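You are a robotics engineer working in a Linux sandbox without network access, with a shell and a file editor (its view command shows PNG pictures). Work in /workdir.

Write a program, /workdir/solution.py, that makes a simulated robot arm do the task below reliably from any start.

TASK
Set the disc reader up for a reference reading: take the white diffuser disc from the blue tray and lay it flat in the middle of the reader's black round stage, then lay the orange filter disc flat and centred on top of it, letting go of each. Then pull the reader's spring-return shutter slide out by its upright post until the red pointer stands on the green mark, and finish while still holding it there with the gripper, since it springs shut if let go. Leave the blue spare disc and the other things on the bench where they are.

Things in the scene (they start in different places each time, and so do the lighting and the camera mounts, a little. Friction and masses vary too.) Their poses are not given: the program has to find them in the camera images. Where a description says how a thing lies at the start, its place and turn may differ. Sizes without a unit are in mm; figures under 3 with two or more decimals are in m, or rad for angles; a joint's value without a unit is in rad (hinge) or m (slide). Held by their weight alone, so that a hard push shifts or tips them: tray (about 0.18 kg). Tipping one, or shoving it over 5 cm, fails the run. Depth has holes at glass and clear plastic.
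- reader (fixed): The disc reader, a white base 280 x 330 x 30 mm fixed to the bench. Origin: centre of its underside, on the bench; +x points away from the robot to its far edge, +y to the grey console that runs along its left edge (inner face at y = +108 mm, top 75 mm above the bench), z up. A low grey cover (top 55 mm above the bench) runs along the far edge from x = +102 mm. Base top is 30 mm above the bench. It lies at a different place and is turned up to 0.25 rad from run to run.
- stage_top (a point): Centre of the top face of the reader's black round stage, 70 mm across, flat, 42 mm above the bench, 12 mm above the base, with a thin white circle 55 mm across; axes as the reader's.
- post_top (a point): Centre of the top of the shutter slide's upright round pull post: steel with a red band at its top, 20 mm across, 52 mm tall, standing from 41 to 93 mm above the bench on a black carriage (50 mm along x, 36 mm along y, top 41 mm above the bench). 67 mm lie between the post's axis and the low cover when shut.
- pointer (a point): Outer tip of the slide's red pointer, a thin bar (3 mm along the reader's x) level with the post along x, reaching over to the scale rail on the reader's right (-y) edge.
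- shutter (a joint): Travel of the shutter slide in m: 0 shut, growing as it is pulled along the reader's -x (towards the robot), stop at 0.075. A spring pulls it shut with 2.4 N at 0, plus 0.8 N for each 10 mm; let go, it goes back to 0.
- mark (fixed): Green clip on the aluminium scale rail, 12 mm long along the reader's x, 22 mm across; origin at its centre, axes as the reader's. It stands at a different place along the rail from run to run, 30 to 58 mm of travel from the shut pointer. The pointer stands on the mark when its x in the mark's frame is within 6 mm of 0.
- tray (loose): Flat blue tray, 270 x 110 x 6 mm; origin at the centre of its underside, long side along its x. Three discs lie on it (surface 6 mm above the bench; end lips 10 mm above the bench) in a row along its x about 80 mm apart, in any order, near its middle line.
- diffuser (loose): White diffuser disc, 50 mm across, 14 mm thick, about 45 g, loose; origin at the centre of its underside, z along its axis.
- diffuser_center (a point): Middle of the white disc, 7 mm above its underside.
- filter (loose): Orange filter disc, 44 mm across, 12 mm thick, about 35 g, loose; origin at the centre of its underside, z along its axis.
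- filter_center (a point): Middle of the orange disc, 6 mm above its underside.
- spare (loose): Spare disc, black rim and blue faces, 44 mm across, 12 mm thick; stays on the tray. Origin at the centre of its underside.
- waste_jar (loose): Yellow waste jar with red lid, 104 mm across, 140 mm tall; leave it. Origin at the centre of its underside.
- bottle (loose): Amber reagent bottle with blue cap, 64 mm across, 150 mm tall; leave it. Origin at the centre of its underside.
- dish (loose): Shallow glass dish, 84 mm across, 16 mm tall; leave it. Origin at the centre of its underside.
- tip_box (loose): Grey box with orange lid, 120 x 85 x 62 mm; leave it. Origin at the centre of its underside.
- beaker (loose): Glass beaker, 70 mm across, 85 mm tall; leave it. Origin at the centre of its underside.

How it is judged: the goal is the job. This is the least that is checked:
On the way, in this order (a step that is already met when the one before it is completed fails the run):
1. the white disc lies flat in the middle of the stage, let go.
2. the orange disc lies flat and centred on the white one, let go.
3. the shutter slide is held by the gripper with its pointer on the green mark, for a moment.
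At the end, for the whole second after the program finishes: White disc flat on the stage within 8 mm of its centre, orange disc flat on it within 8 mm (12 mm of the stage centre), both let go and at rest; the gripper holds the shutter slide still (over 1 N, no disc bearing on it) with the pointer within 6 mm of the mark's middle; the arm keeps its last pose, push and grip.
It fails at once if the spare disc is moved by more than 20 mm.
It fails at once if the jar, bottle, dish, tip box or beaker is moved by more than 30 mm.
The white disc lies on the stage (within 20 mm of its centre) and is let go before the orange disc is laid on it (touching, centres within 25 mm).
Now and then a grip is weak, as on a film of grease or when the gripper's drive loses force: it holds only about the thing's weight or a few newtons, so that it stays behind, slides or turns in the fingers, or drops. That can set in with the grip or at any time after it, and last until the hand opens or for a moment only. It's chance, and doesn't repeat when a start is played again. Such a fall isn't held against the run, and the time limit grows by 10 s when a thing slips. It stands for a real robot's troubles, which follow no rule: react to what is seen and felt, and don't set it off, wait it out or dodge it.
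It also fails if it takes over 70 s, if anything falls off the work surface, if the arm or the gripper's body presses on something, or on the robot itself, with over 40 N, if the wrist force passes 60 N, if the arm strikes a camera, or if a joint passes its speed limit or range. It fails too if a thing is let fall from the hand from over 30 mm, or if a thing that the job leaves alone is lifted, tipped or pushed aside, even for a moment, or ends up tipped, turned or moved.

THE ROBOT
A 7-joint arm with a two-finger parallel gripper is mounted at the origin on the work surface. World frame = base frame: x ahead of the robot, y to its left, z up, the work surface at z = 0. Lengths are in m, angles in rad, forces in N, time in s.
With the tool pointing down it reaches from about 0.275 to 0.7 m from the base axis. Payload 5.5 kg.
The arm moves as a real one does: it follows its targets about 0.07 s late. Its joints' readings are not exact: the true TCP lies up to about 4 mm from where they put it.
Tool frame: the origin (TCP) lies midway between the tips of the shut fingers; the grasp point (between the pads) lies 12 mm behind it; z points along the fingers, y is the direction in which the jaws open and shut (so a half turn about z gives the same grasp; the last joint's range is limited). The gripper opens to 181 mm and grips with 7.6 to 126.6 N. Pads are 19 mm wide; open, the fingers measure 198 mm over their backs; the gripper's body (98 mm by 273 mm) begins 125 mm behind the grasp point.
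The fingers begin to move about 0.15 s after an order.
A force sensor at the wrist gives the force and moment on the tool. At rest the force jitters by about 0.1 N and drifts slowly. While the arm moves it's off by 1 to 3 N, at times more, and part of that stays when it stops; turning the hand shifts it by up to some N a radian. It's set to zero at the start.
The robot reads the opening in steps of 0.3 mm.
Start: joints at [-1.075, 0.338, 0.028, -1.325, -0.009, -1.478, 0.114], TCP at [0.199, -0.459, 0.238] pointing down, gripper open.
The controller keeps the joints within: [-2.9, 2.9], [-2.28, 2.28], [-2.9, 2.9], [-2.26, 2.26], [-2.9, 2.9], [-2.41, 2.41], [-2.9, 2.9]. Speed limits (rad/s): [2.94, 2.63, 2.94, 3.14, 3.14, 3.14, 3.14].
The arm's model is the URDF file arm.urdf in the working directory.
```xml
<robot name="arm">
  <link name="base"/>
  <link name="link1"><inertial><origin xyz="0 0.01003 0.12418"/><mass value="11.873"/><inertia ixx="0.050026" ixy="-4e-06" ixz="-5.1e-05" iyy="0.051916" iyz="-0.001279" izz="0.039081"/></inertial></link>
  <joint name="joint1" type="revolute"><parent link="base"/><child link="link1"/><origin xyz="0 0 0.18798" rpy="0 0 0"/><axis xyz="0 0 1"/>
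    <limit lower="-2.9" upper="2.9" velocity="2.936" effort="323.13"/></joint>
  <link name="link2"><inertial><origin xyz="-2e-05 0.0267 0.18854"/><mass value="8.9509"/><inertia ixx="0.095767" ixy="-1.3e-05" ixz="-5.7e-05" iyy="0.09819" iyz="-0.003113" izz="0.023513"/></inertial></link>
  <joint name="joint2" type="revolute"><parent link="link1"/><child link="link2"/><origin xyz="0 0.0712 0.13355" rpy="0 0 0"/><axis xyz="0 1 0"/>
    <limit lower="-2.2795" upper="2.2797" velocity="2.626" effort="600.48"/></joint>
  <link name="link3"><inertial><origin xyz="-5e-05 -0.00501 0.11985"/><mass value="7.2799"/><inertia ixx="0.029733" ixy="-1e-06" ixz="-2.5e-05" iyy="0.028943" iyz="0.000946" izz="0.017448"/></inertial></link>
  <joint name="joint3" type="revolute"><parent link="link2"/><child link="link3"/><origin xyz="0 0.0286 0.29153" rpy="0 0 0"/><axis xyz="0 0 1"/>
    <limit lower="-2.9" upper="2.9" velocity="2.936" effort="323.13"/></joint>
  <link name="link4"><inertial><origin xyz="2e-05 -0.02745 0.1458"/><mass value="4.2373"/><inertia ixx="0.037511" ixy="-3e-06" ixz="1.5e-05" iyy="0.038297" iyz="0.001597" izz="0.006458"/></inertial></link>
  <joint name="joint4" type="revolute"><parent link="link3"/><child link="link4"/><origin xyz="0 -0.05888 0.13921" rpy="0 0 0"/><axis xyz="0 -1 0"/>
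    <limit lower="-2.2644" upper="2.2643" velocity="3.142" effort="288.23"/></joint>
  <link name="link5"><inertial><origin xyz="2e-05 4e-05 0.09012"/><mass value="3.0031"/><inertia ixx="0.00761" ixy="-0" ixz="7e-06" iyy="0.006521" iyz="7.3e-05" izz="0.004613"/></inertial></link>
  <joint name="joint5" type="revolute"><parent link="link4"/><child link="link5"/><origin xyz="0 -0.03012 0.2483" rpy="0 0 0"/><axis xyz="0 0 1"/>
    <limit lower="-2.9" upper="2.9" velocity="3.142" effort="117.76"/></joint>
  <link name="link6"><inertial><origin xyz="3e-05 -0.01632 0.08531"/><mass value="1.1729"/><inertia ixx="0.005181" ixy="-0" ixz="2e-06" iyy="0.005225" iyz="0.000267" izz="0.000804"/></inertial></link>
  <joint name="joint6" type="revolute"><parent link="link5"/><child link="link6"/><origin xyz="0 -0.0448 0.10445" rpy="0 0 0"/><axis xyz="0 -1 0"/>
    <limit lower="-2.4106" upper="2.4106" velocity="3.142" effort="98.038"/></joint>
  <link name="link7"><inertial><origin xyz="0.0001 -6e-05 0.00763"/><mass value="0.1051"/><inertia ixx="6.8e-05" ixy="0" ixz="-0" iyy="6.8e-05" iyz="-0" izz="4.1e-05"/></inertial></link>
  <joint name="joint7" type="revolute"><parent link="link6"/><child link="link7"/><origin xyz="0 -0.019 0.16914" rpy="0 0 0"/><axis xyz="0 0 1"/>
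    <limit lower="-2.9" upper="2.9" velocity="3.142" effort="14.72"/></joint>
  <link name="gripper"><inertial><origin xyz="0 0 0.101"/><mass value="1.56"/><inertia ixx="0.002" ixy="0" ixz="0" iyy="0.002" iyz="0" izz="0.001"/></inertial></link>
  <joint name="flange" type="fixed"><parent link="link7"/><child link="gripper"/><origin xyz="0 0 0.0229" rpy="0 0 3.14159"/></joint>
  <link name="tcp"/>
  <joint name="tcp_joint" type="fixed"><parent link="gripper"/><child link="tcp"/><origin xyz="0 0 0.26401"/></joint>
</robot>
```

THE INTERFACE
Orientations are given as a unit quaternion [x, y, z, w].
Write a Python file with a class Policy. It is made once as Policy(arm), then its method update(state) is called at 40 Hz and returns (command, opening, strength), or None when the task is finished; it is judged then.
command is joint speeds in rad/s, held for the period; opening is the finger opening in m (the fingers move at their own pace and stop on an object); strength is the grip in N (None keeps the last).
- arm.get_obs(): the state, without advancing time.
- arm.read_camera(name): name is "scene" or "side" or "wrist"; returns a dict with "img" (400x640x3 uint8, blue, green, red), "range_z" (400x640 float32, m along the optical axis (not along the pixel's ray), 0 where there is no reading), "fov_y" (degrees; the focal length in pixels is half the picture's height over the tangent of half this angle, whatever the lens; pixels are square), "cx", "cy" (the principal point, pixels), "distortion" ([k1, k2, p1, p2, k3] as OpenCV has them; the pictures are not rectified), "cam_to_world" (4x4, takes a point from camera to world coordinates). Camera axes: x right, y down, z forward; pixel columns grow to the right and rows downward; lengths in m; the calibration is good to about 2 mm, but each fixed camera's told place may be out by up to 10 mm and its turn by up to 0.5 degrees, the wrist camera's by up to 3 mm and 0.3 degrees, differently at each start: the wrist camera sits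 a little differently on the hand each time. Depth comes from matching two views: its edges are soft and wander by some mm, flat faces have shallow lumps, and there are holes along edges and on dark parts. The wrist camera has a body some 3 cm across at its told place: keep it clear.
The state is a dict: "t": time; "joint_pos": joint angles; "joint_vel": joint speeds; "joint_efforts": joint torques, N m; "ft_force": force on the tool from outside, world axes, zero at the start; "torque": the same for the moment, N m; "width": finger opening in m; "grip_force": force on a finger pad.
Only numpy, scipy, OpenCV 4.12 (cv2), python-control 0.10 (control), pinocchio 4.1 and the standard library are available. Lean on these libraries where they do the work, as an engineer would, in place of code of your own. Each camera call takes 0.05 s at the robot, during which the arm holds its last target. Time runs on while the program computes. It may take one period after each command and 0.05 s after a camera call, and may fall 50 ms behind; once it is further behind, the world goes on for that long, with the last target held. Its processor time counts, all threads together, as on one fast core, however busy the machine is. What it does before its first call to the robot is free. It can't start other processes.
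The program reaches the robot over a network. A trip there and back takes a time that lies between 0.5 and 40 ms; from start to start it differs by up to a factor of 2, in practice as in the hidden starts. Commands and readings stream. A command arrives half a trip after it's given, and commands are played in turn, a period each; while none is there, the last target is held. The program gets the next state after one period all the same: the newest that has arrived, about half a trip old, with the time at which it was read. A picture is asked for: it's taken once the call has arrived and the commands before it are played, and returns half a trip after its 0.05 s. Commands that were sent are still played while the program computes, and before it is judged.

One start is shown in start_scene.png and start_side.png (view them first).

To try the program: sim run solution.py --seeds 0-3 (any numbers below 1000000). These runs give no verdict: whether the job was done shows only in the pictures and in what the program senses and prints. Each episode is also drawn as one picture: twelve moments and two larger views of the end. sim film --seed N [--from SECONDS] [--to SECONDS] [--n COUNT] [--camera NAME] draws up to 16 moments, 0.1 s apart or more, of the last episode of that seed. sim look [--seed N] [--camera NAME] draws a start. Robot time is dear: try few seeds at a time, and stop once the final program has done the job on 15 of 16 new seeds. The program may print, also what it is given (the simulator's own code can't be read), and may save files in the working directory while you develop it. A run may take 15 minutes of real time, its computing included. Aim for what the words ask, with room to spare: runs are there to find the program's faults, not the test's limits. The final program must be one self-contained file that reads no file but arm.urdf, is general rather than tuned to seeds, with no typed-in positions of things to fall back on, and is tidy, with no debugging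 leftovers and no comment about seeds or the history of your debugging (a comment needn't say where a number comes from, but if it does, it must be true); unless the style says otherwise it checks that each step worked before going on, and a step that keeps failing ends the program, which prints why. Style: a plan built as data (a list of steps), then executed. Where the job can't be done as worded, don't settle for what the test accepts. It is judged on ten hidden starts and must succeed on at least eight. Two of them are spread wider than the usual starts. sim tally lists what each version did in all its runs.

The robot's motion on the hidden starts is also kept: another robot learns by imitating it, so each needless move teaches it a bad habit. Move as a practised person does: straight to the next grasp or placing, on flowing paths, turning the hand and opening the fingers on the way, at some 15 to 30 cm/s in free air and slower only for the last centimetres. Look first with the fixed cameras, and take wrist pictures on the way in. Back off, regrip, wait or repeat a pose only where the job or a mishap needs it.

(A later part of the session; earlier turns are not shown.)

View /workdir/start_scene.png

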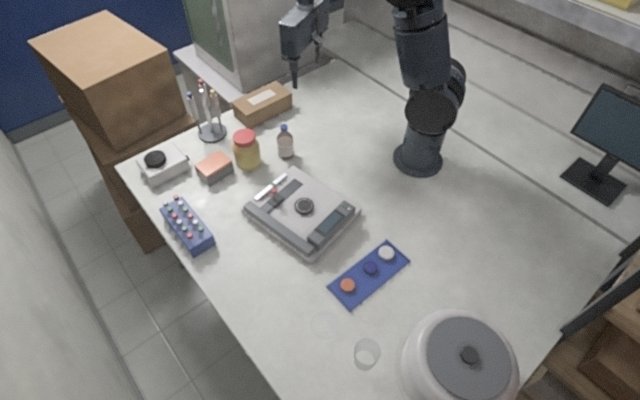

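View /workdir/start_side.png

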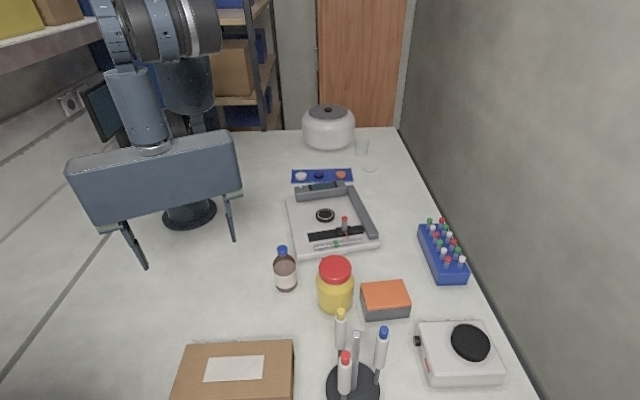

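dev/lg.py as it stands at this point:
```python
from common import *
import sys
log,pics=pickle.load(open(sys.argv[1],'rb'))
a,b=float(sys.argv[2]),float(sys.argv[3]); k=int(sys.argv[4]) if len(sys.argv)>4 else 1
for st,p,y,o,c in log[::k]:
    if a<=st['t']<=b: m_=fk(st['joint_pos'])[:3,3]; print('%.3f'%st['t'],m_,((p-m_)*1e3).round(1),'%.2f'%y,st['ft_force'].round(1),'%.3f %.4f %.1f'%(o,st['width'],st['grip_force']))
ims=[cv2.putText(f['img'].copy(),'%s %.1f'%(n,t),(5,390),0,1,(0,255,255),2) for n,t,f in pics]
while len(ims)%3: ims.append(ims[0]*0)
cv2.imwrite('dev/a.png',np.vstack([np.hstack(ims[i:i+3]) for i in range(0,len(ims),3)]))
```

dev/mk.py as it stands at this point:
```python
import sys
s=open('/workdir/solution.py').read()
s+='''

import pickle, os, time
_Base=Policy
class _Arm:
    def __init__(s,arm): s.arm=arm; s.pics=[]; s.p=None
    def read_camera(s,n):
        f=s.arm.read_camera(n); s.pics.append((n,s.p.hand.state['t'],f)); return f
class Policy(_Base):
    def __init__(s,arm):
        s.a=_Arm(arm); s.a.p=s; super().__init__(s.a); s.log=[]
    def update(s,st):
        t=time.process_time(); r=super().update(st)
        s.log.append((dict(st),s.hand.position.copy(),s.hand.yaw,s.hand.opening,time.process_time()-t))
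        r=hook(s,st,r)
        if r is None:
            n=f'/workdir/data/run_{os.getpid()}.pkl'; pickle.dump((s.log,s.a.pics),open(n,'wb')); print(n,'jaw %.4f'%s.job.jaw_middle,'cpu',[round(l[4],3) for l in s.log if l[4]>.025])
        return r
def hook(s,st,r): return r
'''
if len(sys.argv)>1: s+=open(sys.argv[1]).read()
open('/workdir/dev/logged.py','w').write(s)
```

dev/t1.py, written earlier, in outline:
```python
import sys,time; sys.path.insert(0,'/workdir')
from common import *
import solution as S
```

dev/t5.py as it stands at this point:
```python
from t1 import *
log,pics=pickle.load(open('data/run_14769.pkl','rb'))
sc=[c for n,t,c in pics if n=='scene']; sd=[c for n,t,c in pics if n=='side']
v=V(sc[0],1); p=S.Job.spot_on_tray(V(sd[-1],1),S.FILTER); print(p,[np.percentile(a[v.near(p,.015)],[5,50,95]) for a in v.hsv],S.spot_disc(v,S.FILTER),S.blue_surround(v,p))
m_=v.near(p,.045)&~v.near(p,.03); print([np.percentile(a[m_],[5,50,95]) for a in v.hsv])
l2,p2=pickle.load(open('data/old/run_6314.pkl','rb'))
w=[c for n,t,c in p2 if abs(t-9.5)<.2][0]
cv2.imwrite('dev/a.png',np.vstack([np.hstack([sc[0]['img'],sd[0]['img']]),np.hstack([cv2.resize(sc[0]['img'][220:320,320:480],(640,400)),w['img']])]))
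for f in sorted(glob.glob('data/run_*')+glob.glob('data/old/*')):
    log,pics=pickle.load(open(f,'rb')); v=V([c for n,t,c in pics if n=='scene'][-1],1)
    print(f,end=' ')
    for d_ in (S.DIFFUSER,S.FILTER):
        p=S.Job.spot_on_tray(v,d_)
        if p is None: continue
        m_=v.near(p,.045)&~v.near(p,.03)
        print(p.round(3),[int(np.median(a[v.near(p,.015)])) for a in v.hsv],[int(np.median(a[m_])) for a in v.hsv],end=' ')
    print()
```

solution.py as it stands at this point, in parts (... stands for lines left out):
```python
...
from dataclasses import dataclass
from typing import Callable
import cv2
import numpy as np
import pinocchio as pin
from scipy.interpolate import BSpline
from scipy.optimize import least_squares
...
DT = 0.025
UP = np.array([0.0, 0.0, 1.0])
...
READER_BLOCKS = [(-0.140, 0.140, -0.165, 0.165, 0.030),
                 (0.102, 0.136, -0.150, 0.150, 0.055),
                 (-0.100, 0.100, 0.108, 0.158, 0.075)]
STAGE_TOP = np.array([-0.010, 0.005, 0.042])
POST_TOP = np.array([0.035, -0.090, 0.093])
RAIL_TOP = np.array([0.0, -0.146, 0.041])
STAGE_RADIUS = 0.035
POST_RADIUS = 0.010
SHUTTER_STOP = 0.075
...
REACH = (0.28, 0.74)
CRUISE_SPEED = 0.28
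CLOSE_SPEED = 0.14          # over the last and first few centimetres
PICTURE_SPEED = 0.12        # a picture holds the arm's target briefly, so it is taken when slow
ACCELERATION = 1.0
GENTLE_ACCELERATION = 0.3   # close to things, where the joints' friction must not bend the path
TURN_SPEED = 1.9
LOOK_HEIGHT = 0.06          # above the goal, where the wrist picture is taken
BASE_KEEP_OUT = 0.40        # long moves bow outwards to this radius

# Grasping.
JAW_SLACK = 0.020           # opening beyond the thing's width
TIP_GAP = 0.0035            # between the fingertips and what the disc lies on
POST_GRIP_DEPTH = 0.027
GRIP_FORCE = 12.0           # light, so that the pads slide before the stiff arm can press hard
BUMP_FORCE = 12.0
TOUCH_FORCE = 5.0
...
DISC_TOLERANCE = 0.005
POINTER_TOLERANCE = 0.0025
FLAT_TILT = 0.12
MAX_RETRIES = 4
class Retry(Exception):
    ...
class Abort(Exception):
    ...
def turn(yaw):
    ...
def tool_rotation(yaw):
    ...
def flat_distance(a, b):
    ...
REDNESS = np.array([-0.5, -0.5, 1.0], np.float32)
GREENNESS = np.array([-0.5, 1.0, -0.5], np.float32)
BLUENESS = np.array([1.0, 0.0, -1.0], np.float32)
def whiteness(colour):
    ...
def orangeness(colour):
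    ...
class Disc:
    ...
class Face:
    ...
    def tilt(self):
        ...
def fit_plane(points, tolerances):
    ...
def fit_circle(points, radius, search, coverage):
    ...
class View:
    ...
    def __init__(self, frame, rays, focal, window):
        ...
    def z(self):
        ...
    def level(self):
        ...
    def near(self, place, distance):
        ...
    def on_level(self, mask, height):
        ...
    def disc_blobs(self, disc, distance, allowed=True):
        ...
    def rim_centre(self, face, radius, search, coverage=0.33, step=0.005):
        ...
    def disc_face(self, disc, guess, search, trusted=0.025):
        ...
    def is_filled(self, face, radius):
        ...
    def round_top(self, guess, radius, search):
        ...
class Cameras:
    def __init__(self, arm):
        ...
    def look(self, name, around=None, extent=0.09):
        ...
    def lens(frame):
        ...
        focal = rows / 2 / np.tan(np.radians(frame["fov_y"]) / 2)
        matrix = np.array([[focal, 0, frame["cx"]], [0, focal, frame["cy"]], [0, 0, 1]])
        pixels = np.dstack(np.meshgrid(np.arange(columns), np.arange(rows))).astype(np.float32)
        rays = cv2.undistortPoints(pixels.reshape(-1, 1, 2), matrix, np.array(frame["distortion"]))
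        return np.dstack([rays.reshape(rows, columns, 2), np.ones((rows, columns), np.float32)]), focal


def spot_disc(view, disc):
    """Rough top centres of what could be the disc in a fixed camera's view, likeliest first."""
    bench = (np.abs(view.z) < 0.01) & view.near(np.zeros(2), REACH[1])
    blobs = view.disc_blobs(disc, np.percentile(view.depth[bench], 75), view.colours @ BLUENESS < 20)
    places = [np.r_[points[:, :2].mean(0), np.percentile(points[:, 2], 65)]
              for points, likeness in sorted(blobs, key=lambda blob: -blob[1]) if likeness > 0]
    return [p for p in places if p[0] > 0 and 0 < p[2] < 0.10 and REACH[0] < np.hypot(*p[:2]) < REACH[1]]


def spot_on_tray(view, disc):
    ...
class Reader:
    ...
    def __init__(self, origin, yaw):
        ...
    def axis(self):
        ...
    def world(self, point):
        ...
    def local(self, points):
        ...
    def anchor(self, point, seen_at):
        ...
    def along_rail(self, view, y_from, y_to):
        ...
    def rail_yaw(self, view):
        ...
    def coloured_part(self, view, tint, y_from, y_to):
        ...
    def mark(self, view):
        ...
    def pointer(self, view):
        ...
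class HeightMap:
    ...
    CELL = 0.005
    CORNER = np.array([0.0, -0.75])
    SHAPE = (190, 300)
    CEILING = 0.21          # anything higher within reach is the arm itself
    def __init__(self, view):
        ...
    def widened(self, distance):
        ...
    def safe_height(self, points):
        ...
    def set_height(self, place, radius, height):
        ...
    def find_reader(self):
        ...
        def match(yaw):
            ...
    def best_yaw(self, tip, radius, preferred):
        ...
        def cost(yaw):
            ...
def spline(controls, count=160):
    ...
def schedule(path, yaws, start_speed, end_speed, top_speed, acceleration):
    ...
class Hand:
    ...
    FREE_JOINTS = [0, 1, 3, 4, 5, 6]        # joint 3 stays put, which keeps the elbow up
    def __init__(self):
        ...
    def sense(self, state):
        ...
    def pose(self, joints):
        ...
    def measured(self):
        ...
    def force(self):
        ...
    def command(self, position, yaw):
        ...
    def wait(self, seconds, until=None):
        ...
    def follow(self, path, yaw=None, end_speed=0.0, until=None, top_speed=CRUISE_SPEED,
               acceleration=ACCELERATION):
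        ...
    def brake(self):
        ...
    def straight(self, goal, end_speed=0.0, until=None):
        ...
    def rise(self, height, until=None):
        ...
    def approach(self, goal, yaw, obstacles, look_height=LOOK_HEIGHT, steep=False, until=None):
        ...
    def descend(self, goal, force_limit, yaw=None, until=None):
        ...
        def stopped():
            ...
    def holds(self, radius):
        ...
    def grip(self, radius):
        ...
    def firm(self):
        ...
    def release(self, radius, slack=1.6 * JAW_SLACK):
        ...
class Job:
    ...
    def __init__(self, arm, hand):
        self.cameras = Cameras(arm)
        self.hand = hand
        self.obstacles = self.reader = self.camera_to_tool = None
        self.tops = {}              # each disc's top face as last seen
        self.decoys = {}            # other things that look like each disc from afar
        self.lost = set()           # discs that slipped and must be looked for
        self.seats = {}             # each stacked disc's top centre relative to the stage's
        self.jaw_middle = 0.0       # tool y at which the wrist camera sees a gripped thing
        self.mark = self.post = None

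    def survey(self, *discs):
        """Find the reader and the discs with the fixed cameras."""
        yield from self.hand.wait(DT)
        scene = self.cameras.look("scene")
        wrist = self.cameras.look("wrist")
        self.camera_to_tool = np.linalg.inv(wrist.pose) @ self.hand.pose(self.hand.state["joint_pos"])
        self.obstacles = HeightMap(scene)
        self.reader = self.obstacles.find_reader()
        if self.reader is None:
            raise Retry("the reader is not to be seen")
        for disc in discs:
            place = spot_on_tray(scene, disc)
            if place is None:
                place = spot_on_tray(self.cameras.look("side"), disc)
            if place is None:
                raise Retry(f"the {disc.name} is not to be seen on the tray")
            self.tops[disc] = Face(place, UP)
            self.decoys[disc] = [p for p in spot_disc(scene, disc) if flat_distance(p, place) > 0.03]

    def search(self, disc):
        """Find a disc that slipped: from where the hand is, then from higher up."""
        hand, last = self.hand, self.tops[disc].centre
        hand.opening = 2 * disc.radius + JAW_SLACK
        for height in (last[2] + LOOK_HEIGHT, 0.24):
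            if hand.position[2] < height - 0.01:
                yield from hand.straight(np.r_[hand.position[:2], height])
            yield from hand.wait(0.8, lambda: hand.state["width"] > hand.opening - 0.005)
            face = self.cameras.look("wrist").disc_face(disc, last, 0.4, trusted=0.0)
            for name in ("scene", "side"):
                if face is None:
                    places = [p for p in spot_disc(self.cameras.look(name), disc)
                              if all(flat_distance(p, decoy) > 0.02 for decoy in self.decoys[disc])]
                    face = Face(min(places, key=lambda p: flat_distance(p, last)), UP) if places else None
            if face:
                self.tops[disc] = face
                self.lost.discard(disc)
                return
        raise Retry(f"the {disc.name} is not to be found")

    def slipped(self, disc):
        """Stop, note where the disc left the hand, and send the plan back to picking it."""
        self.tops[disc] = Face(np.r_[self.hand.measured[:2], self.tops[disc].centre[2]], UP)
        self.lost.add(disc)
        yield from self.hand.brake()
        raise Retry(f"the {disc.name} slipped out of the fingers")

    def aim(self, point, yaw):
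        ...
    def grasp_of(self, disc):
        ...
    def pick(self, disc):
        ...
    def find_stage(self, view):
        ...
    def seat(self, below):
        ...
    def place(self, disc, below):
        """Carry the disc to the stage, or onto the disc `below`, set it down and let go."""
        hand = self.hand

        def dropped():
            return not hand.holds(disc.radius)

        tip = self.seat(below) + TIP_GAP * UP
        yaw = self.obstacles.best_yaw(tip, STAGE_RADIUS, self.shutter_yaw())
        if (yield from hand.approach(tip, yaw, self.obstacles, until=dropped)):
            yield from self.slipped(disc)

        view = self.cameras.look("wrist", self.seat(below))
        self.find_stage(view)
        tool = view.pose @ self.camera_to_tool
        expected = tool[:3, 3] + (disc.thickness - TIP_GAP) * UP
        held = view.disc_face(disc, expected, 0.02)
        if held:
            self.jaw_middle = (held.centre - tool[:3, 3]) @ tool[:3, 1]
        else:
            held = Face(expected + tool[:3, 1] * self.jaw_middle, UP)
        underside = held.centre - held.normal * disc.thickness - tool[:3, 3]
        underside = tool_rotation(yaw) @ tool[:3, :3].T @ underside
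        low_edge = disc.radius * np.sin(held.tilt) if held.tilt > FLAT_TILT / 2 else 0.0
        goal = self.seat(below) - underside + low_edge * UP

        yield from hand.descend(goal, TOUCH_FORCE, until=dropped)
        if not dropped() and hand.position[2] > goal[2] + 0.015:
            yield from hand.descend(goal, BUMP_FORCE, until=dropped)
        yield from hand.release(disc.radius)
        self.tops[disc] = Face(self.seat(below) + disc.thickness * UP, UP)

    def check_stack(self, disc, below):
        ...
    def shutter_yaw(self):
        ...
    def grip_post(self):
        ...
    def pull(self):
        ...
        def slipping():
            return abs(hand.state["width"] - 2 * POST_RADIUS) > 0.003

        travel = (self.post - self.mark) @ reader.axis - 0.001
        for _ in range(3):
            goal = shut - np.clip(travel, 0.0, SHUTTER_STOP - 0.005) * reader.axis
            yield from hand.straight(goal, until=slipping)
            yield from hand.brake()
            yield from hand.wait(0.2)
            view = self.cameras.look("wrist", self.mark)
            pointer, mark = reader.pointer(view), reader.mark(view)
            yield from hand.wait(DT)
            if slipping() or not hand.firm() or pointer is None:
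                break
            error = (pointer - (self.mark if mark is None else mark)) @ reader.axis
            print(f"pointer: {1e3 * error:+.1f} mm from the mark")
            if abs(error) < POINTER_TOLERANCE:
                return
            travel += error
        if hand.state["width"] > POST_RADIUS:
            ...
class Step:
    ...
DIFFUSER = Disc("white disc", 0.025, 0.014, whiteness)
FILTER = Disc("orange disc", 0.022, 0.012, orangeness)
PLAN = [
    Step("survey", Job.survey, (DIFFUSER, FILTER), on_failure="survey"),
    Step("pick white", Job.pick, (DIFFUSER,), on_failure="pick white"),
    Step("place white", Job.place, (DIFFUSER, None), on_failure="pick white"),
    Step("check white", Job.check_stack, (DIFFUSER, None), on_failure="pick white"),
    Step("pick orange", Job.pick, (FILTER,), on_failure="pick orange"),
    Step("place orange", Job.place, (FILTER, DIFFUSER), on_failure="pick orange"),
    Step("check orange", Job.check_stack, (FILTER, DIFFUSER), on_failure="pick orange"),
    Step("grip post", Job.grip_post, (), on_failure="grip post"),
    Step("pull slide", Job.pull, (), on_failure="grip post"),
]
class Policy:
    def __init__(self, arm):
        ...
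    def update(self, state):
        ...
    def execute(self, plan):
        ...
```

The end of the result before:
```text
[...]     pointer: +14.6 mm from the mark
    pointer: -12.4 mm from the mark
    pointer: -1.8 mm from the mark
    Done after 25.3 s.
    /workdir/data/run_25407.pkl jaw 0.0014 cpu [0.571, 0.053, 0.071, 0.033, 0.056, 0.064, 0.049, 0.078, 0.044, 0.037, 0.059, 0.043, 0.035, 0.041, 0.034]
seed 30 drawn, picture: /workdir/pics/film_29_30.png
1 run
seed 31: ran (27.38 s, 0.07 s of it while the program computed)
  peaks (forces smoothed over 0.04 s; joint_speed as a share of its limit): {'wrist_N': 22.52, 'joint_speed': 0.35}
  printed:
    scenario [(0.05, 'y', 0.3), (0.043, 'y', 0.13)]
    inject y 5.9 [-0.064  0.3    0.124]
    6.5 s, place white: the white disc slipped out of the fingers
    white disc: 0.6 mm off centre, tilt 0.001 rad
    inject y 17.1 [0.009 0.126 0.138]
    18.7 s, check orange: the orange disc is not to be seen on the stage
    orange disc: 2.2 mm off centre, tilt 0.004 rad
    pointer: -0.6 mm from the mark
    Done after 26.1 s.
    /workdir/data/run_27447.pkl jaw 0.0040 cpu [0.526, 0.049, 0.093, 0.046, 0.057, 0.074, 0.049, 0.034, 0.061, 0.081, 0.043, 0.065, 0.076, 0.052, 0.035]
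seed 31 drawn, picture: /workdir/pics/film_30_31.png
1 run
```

```bash
cd /workdir; python - <<'E'
s=open('solution.py').read()
def rep(a,b):
    global s
    assert s.count(a)==1,(s.count(a),a)
    s=s.replace(a,b)
rep("            travel += error\n","            travel = (shut - hand.position) @ reader.axis + error\n")
rep('''        if not dropped() and hand.position[2] > goal[2] + 0.015:
            yield from hand.descend(goal, BUMP_FORCE, until=dropped)
''','''        if dropped() and hand.position[2] > goal[2] + 0.015:
            yield from self.slipped(disc)
        if hand.position[2] > goal[2] + 0.015:
            # Too high to let go: the touch may have been the force sensor's error.
            yield from hand.descend(goal, BUMP_FORCE, until=dropped)
''')
open('solution.py','w').write(s)
E
python dev/lg.py data/run_27447.pkl 0 0; python dev/mk.py dev/hook.py; for s in 32 33; do sim run dev/logged.py --seeds $s; done
```

View /workdir/dev/a.png

```text
0.000 [ 0.1987 -0.4585  0.2381] [0. 0. 0.] -1.16 [0. 0. 0.] 0.181 0.1810 0.0
seed 32: ran (24.45 s, 0.07 s of it while the program computed)
  peaks (forces smoothed over 0.04 s; joint_speed as a share of its limit): {'wrist_N': 24.29, 'joint_speed': 0.37}
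  printed:
    scenario [(0.05, 'y', 0.2), (0.043, 'y', 0.08)]
    inject y 5.7 [0.001 0.194 0.123]
    6.3 s, place white: the white disc slipped out of the fingers
    white disc: 1.5 mm off centre, tilt 0.010 rad
    inject y 14.9 [-0.054  0.075  0.137]
    15.5 s, place orange: the orange disc slipped out of the fingers
    orange disc: 1.0 mm off centre, tilt 0.009 rad
    pointer: +0.2 mm from the mark
    Done after 23.1 s.
    /workdir/data/run_28807.pkl jaw 0.0007 cpu [0.607, 0.047, 0.068, 0.045, 0.051, 0.062, 0.041, 0.059, 0.142, 0.043, 0.053, 0.068, 0.051, 0.044]
seed 32 drawn, picture: /workdir/pics/film_31_32.png
1 run
seed 33: ran (16.57 s, 0.07 s of it while the program computed)
  peaks (forces smoothed over 0.04 s; joint_speed as a share of its limit): {'wrist_N': 3.88, 'joint_speed': 0.59}
  printed:
    scenario [(0.05, 'y', 0.1), (0.043, 'y', 0.25)]
    inject y 6.4 [-0.013  0.096  0.124]
    7.0 s, place white: the white disc slipped out of the fingers
    9.6 s, pick white: the white disc is not where it was seen
    10.4 s, pick white: the white disc is not where it was seen
    10.8 s, pick white: the white disc is not where it was seen
    13.6 s, pick white: the white disc is not where it was seen
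    15.3 s, pick white: the white disc is not where it was seen
    Giving up: 'pick white' keeps failing.
    /workdir/data/run_30849.pkl jaw 0.0016 cpu [0.57, 0.041, 0.048, 0.224, 0.062, 0.217, 0.248, 0.183, 0.033, 0.152, 0.034]
seed 33 drawn, picture: /workdir/pics/film_32_33.png
1 run
```

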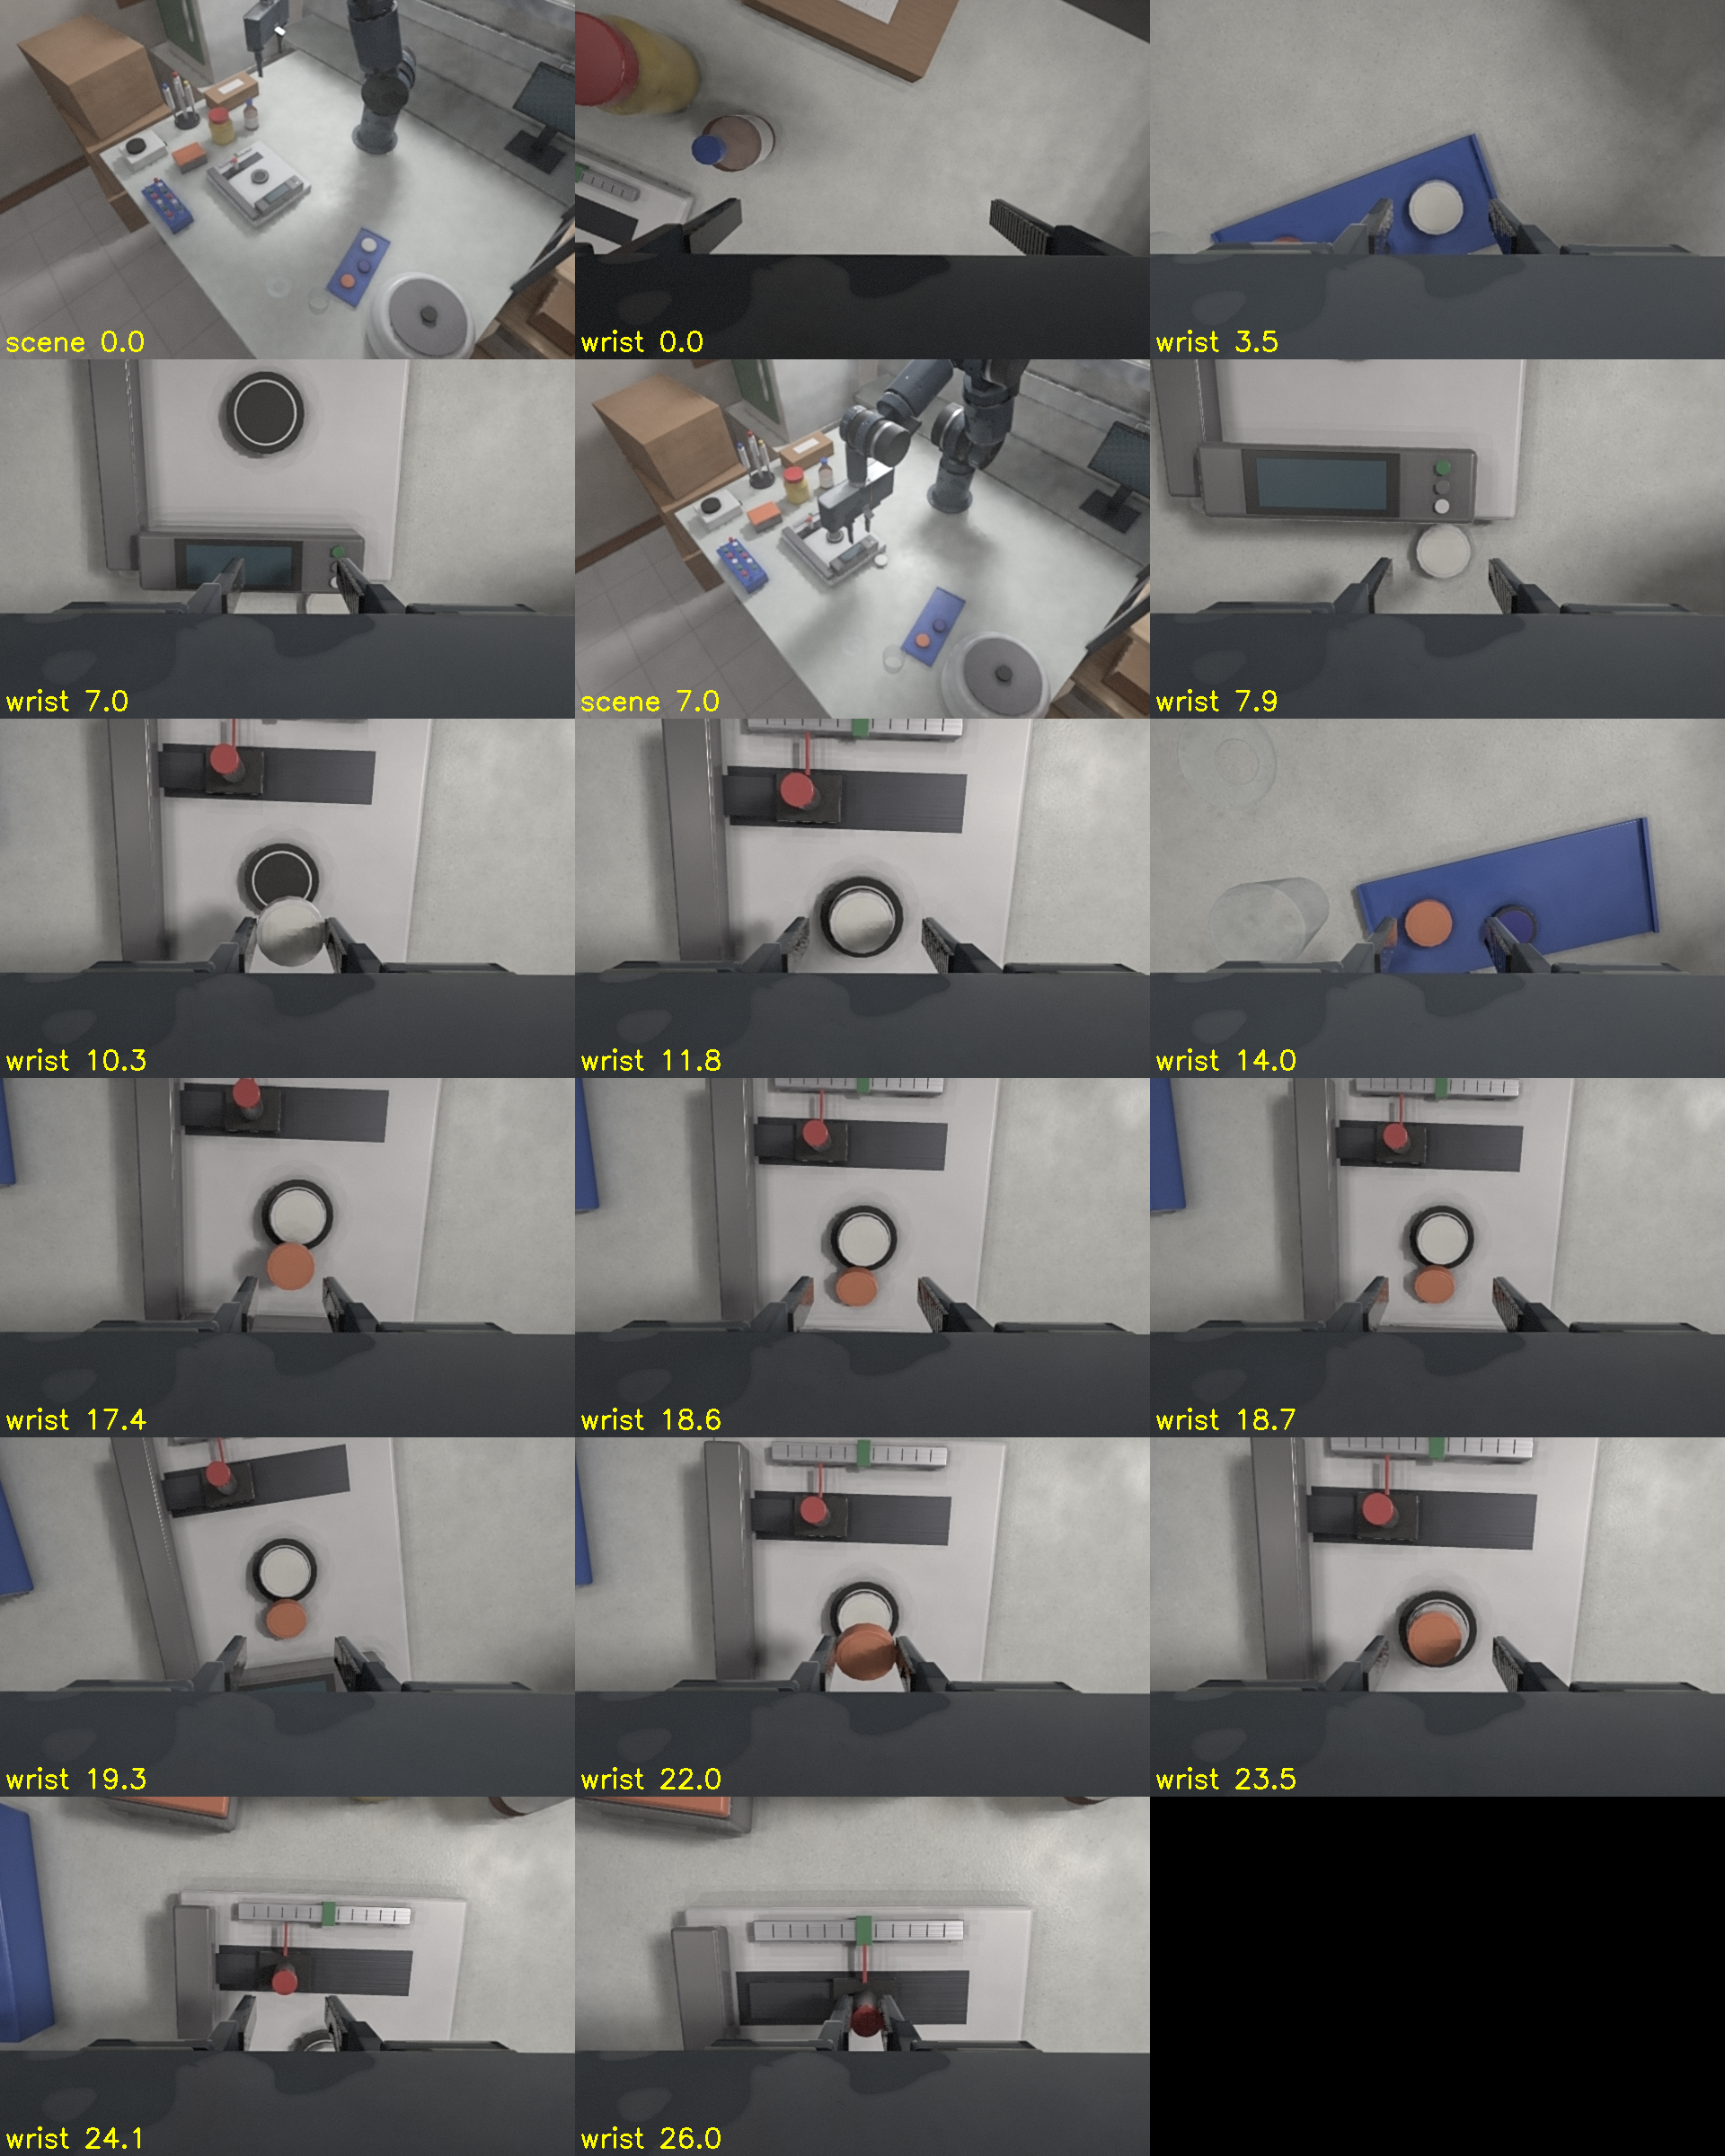

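```bash
cd /workdir; python dev/lg.py data/run_30849.pkl 0 0
```

View /workdir/dev/a.png

```text
0.000 [ 0.1987 -0.4585  0.238 ] [0. 0. 0.] -1.16 [0. 0. 0.] 0.181 0.1810 0.0
```

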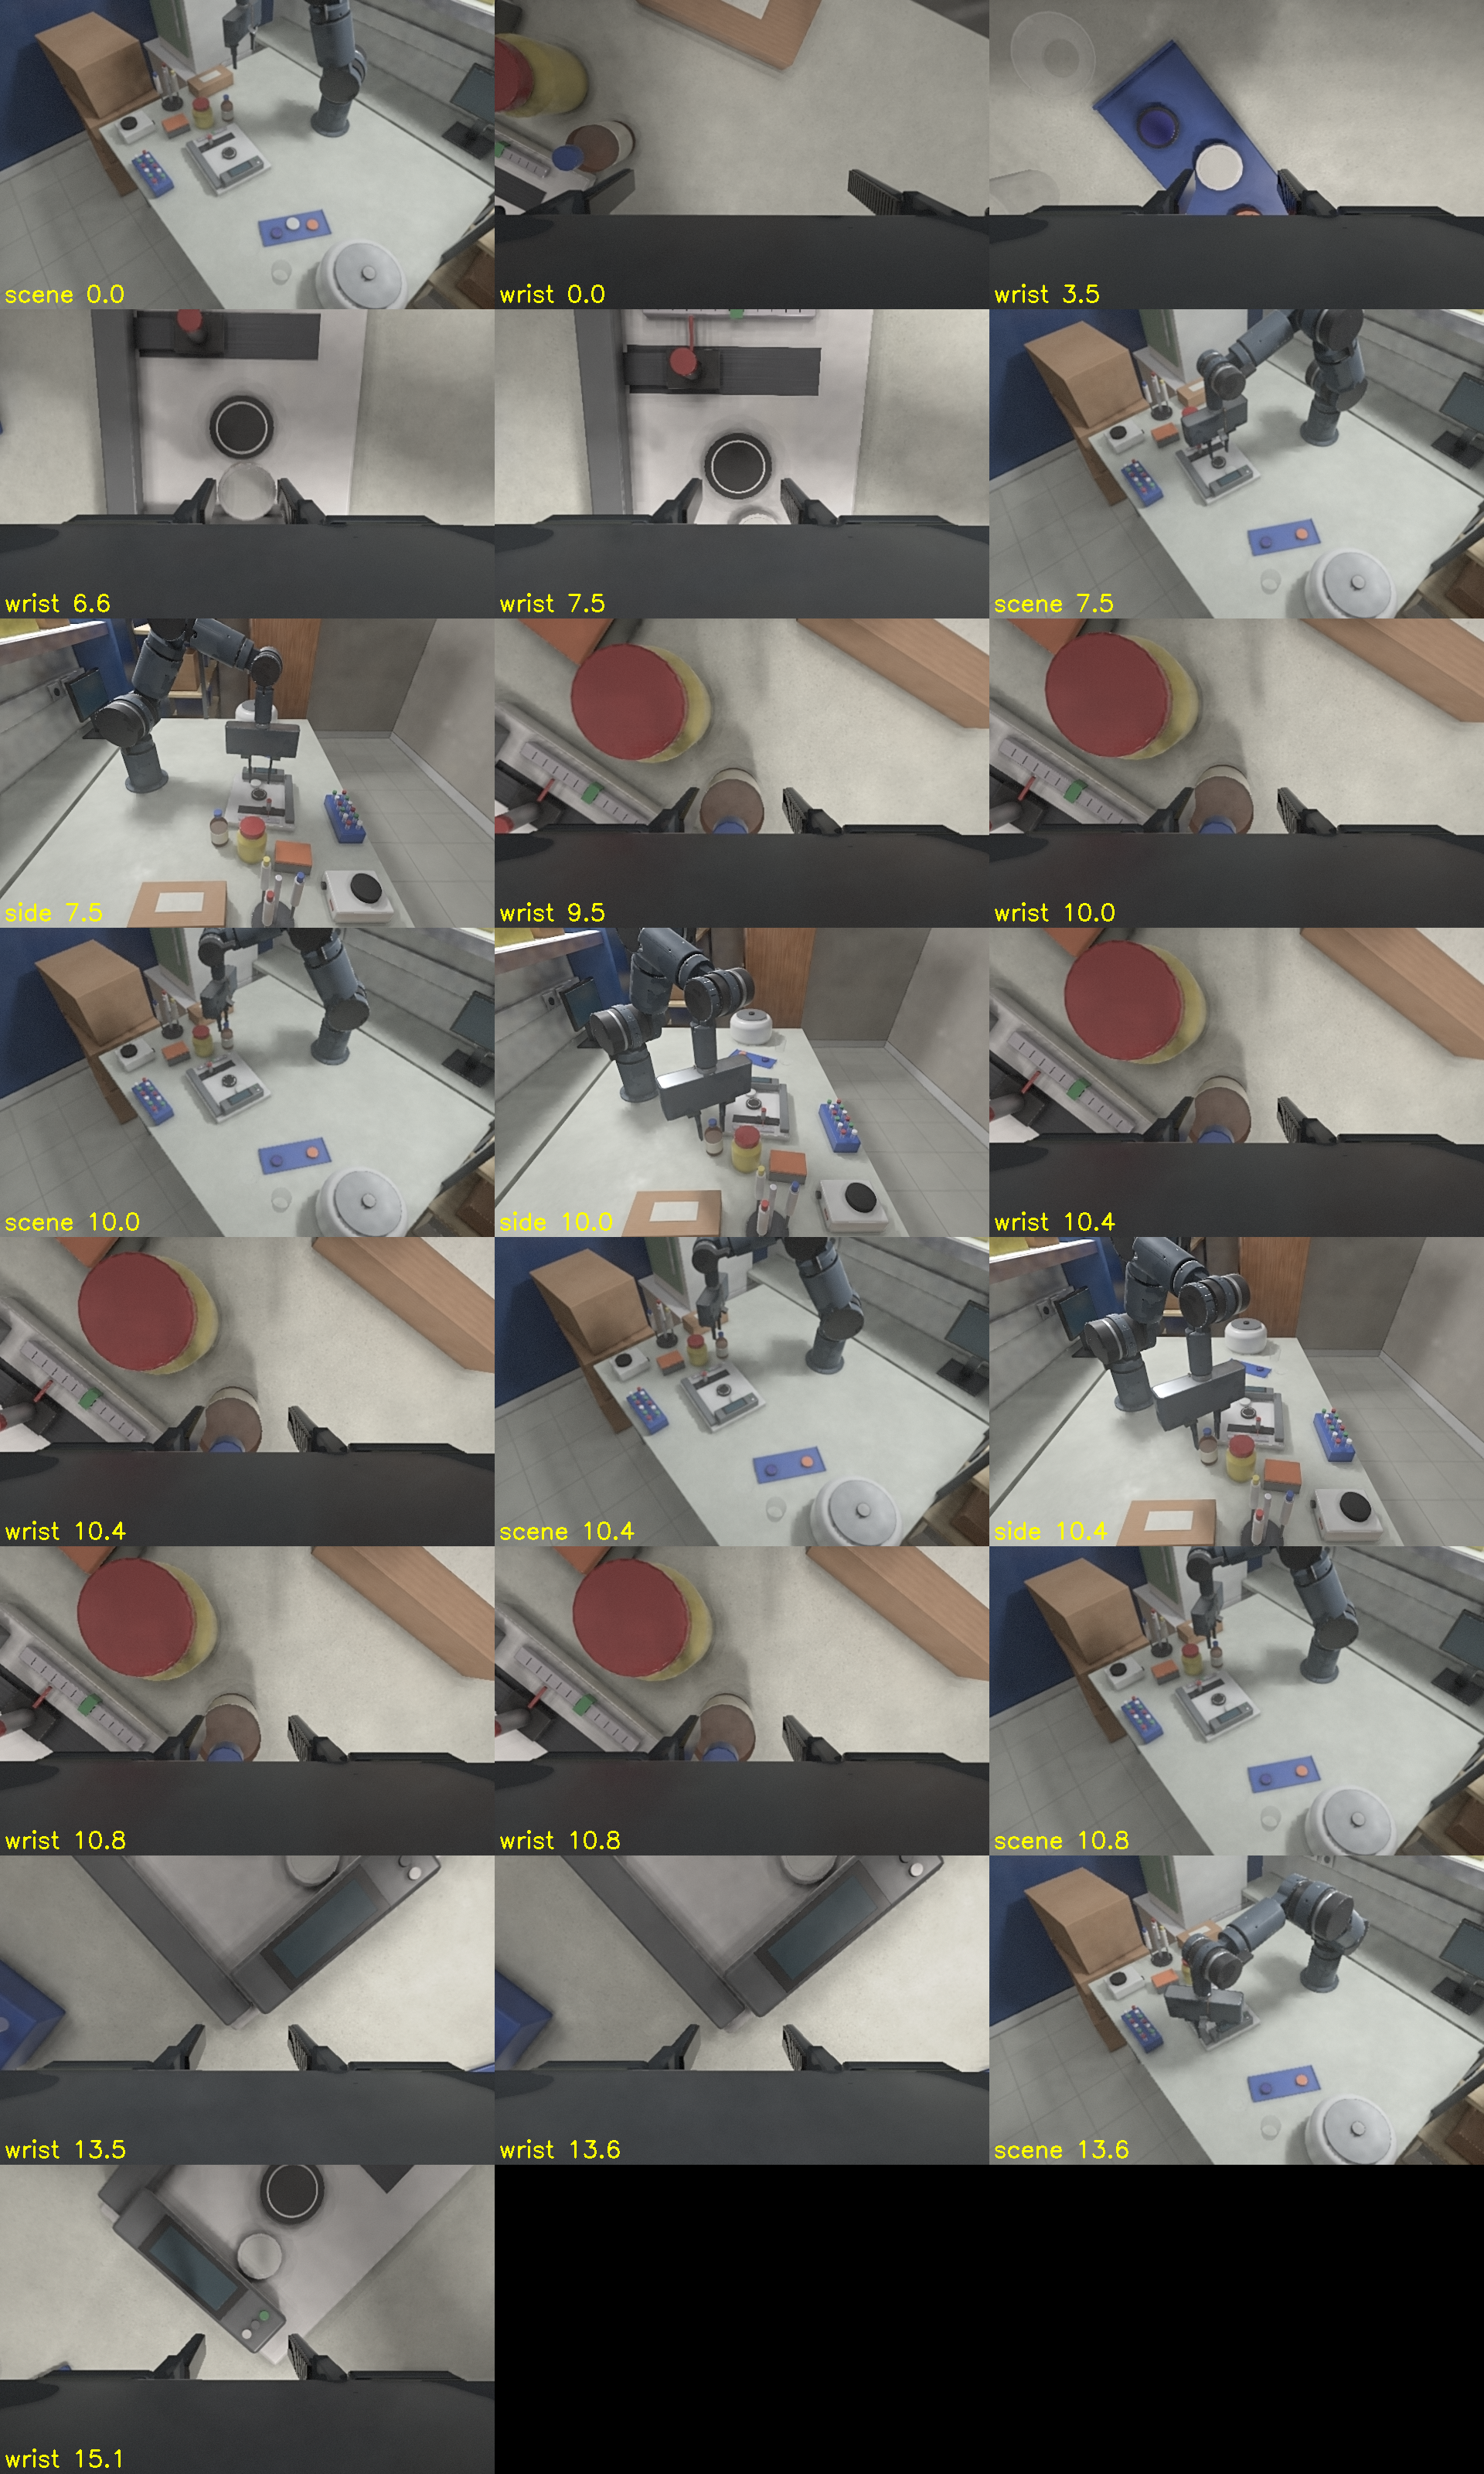

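```bash
cd /workdir; python - <<'E'
s=open('solution.py').read()
def rep(a,b):
    global s
    assert s.count(a)==1,(s.count(a),a)
    s=s.replace(a,b)
def between(a,b,new):
    global s
    i=s.index(a); j=s.index(b,i); s=s[:i]+new+s[j:]
rep('''def spot_disc(view, disc):
    """Rough top centres of what could be the disc in a fixed camera's view, likeliest first."""
''','''def spot_disc(view, disc, before=None):
    """Rough top centres of what could be the disc in a fixed camera's view, likeliest first.

    Given an earlier view from the same camera, only what has appeared since then counts.
    """
    allowed = view.colours @ BLUENESS < 20
    if before:
        allowed &= before.valid & (cv2.medianBlur(before.depth - view.depth, 3) > 0.007)
''')
rep("75), view.colours @ BLUENESS < 20)","75), allowed)")
rep('''        self.decoys = {}            # other things that look like each disc from afar
''','')
rep('''            self.decoys[disc] = [p for p in spot_disc(scene, disc) if flat_distance(p, place) > 0.03]
''','')
rep("self.obstacles = self.reader = self.camera_to_tool = None","self.first_scene = self.obstacles = self.reader = self.camera_to_tool = None")
rep('''        scene = self.cameras.look("scene")''','''        scene = self.first_scene = self.cameras.look("scene")''')
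between("    def search(","    def slipped(",'''    def search(self, disc):
        """Find a disc that slipped: from where the hand is, then from farther back and up."""
        hand, last = self.hand, self.tops[disc].centre
        hand.opening = 2 * disc.radius + JAW_SLACK
        overview = np.r_[last[:2], OVERVIEW_HEIGHT] - 0.07 * tool_rotation(hand.yaw)[:, 0]
        overview[:2] *= np.clip(np.hypot(*overview[:2]), BASE_KEEP_OUT, 0.65) / np.hypot(*overview[:2])
        for viewpoint in (np.r_[hand.position[:2], max(hand.position[2], last[2] + LOOK_HEIGHT)], overview):
            if np.linalg.norm(viewpoint - hand.position) > 0.01:
                corner = np.r_[hand.position[:2], (hand.position[2] + 2 * viewpoint[2]) / 3]
                yield from hand.follow(spline([hand.position, corner, viewpoint]))
            yield from hand.wait(0.8, lambda: hand.state["width"] > hand.opening - 0.005)
            face = self.cameras.look("wrist").disc_face(disc, last, 0.4, trusted=0.0)
            if face is None:
                places = spot_disc(self.cameras.look("scene"), disc, self.first_scene)
                face = Face(min(places, key=lambda p: flat_distance(p, last)), UP) if places else None
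            if face:
                self.tops[disc] = face
                self.lost.discard(disc)
                return
        raise Retry(f"the {disc.name} is not to be found")

''')
rep("BASE_KEEP_OUT = 0.40 ","OVERVIEW_HEIGHT = 0.24      # above all the clutter; a lost disc is looked for from here\nBASE_KEEP_OUT = 0.40 ")
open('solution.py','w').write(s)
E
cat > dev/t7.py <<'E'
from t1 import *
for f in sorted(glob.glob('data/run_*')):
    log,pics=pickle.load(open(f,'rb')); v0=V(pics[0][2],1); print(f)
    for n,t,c in pics[2:]:
        if n=='scene': print('  ',t,[np.round(S.spot_disc(V(c,1),d_,v0),3).tolist() for d_ in(S.DIFFUSER,S.FILTER)])
        if n=='wrist' and '30849' in f: print('  w',t,V(c).disc_face(S.DIFFUSER,np.array([.55,-.1,.02]),.4,0))
E
python dev/t7.py
```

```text
data/run_25407.pkl
data/run_27447.pkl
   7.0417 [[[0.465, 0.045, 0.016]], []]
data/run_28807.pkl
   15.975 [[[0.511, -0.018, 0.057]], [[0.434, 0.041, 0.041]]]
data/run_30849.pkl
  w 3.5 Face(centre=array([0.5589, 0.2853, 0.02  ]), normal=array([-0.0059, -0.0061,  1.    ]))
  w 6.6167 Face(centre=array([ 0.5399, -0.1062,  0.1196]), normal=array([-0.0106,  0.0104,  0.9999]))
  w 7.4833 None
   7.4833 [[], []]
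  w 9.475 None
  w 9.9667 None
   9.9667 [[], []]
  w 10.3833 None
  w 10.3833 None
   10.3833 [[], []]
  w 10.8417 None
  w 10.8417 None
   10.8417 [[], []]
  w 13.5167 None
  w 13.6333 None
   13.6333 [[], []]
  w 15.1417 Face(centre=array([ 0.5304, -0.0769,  0.0445]), normal=array([-0.0041,  0.0021,  1.    ]))
```

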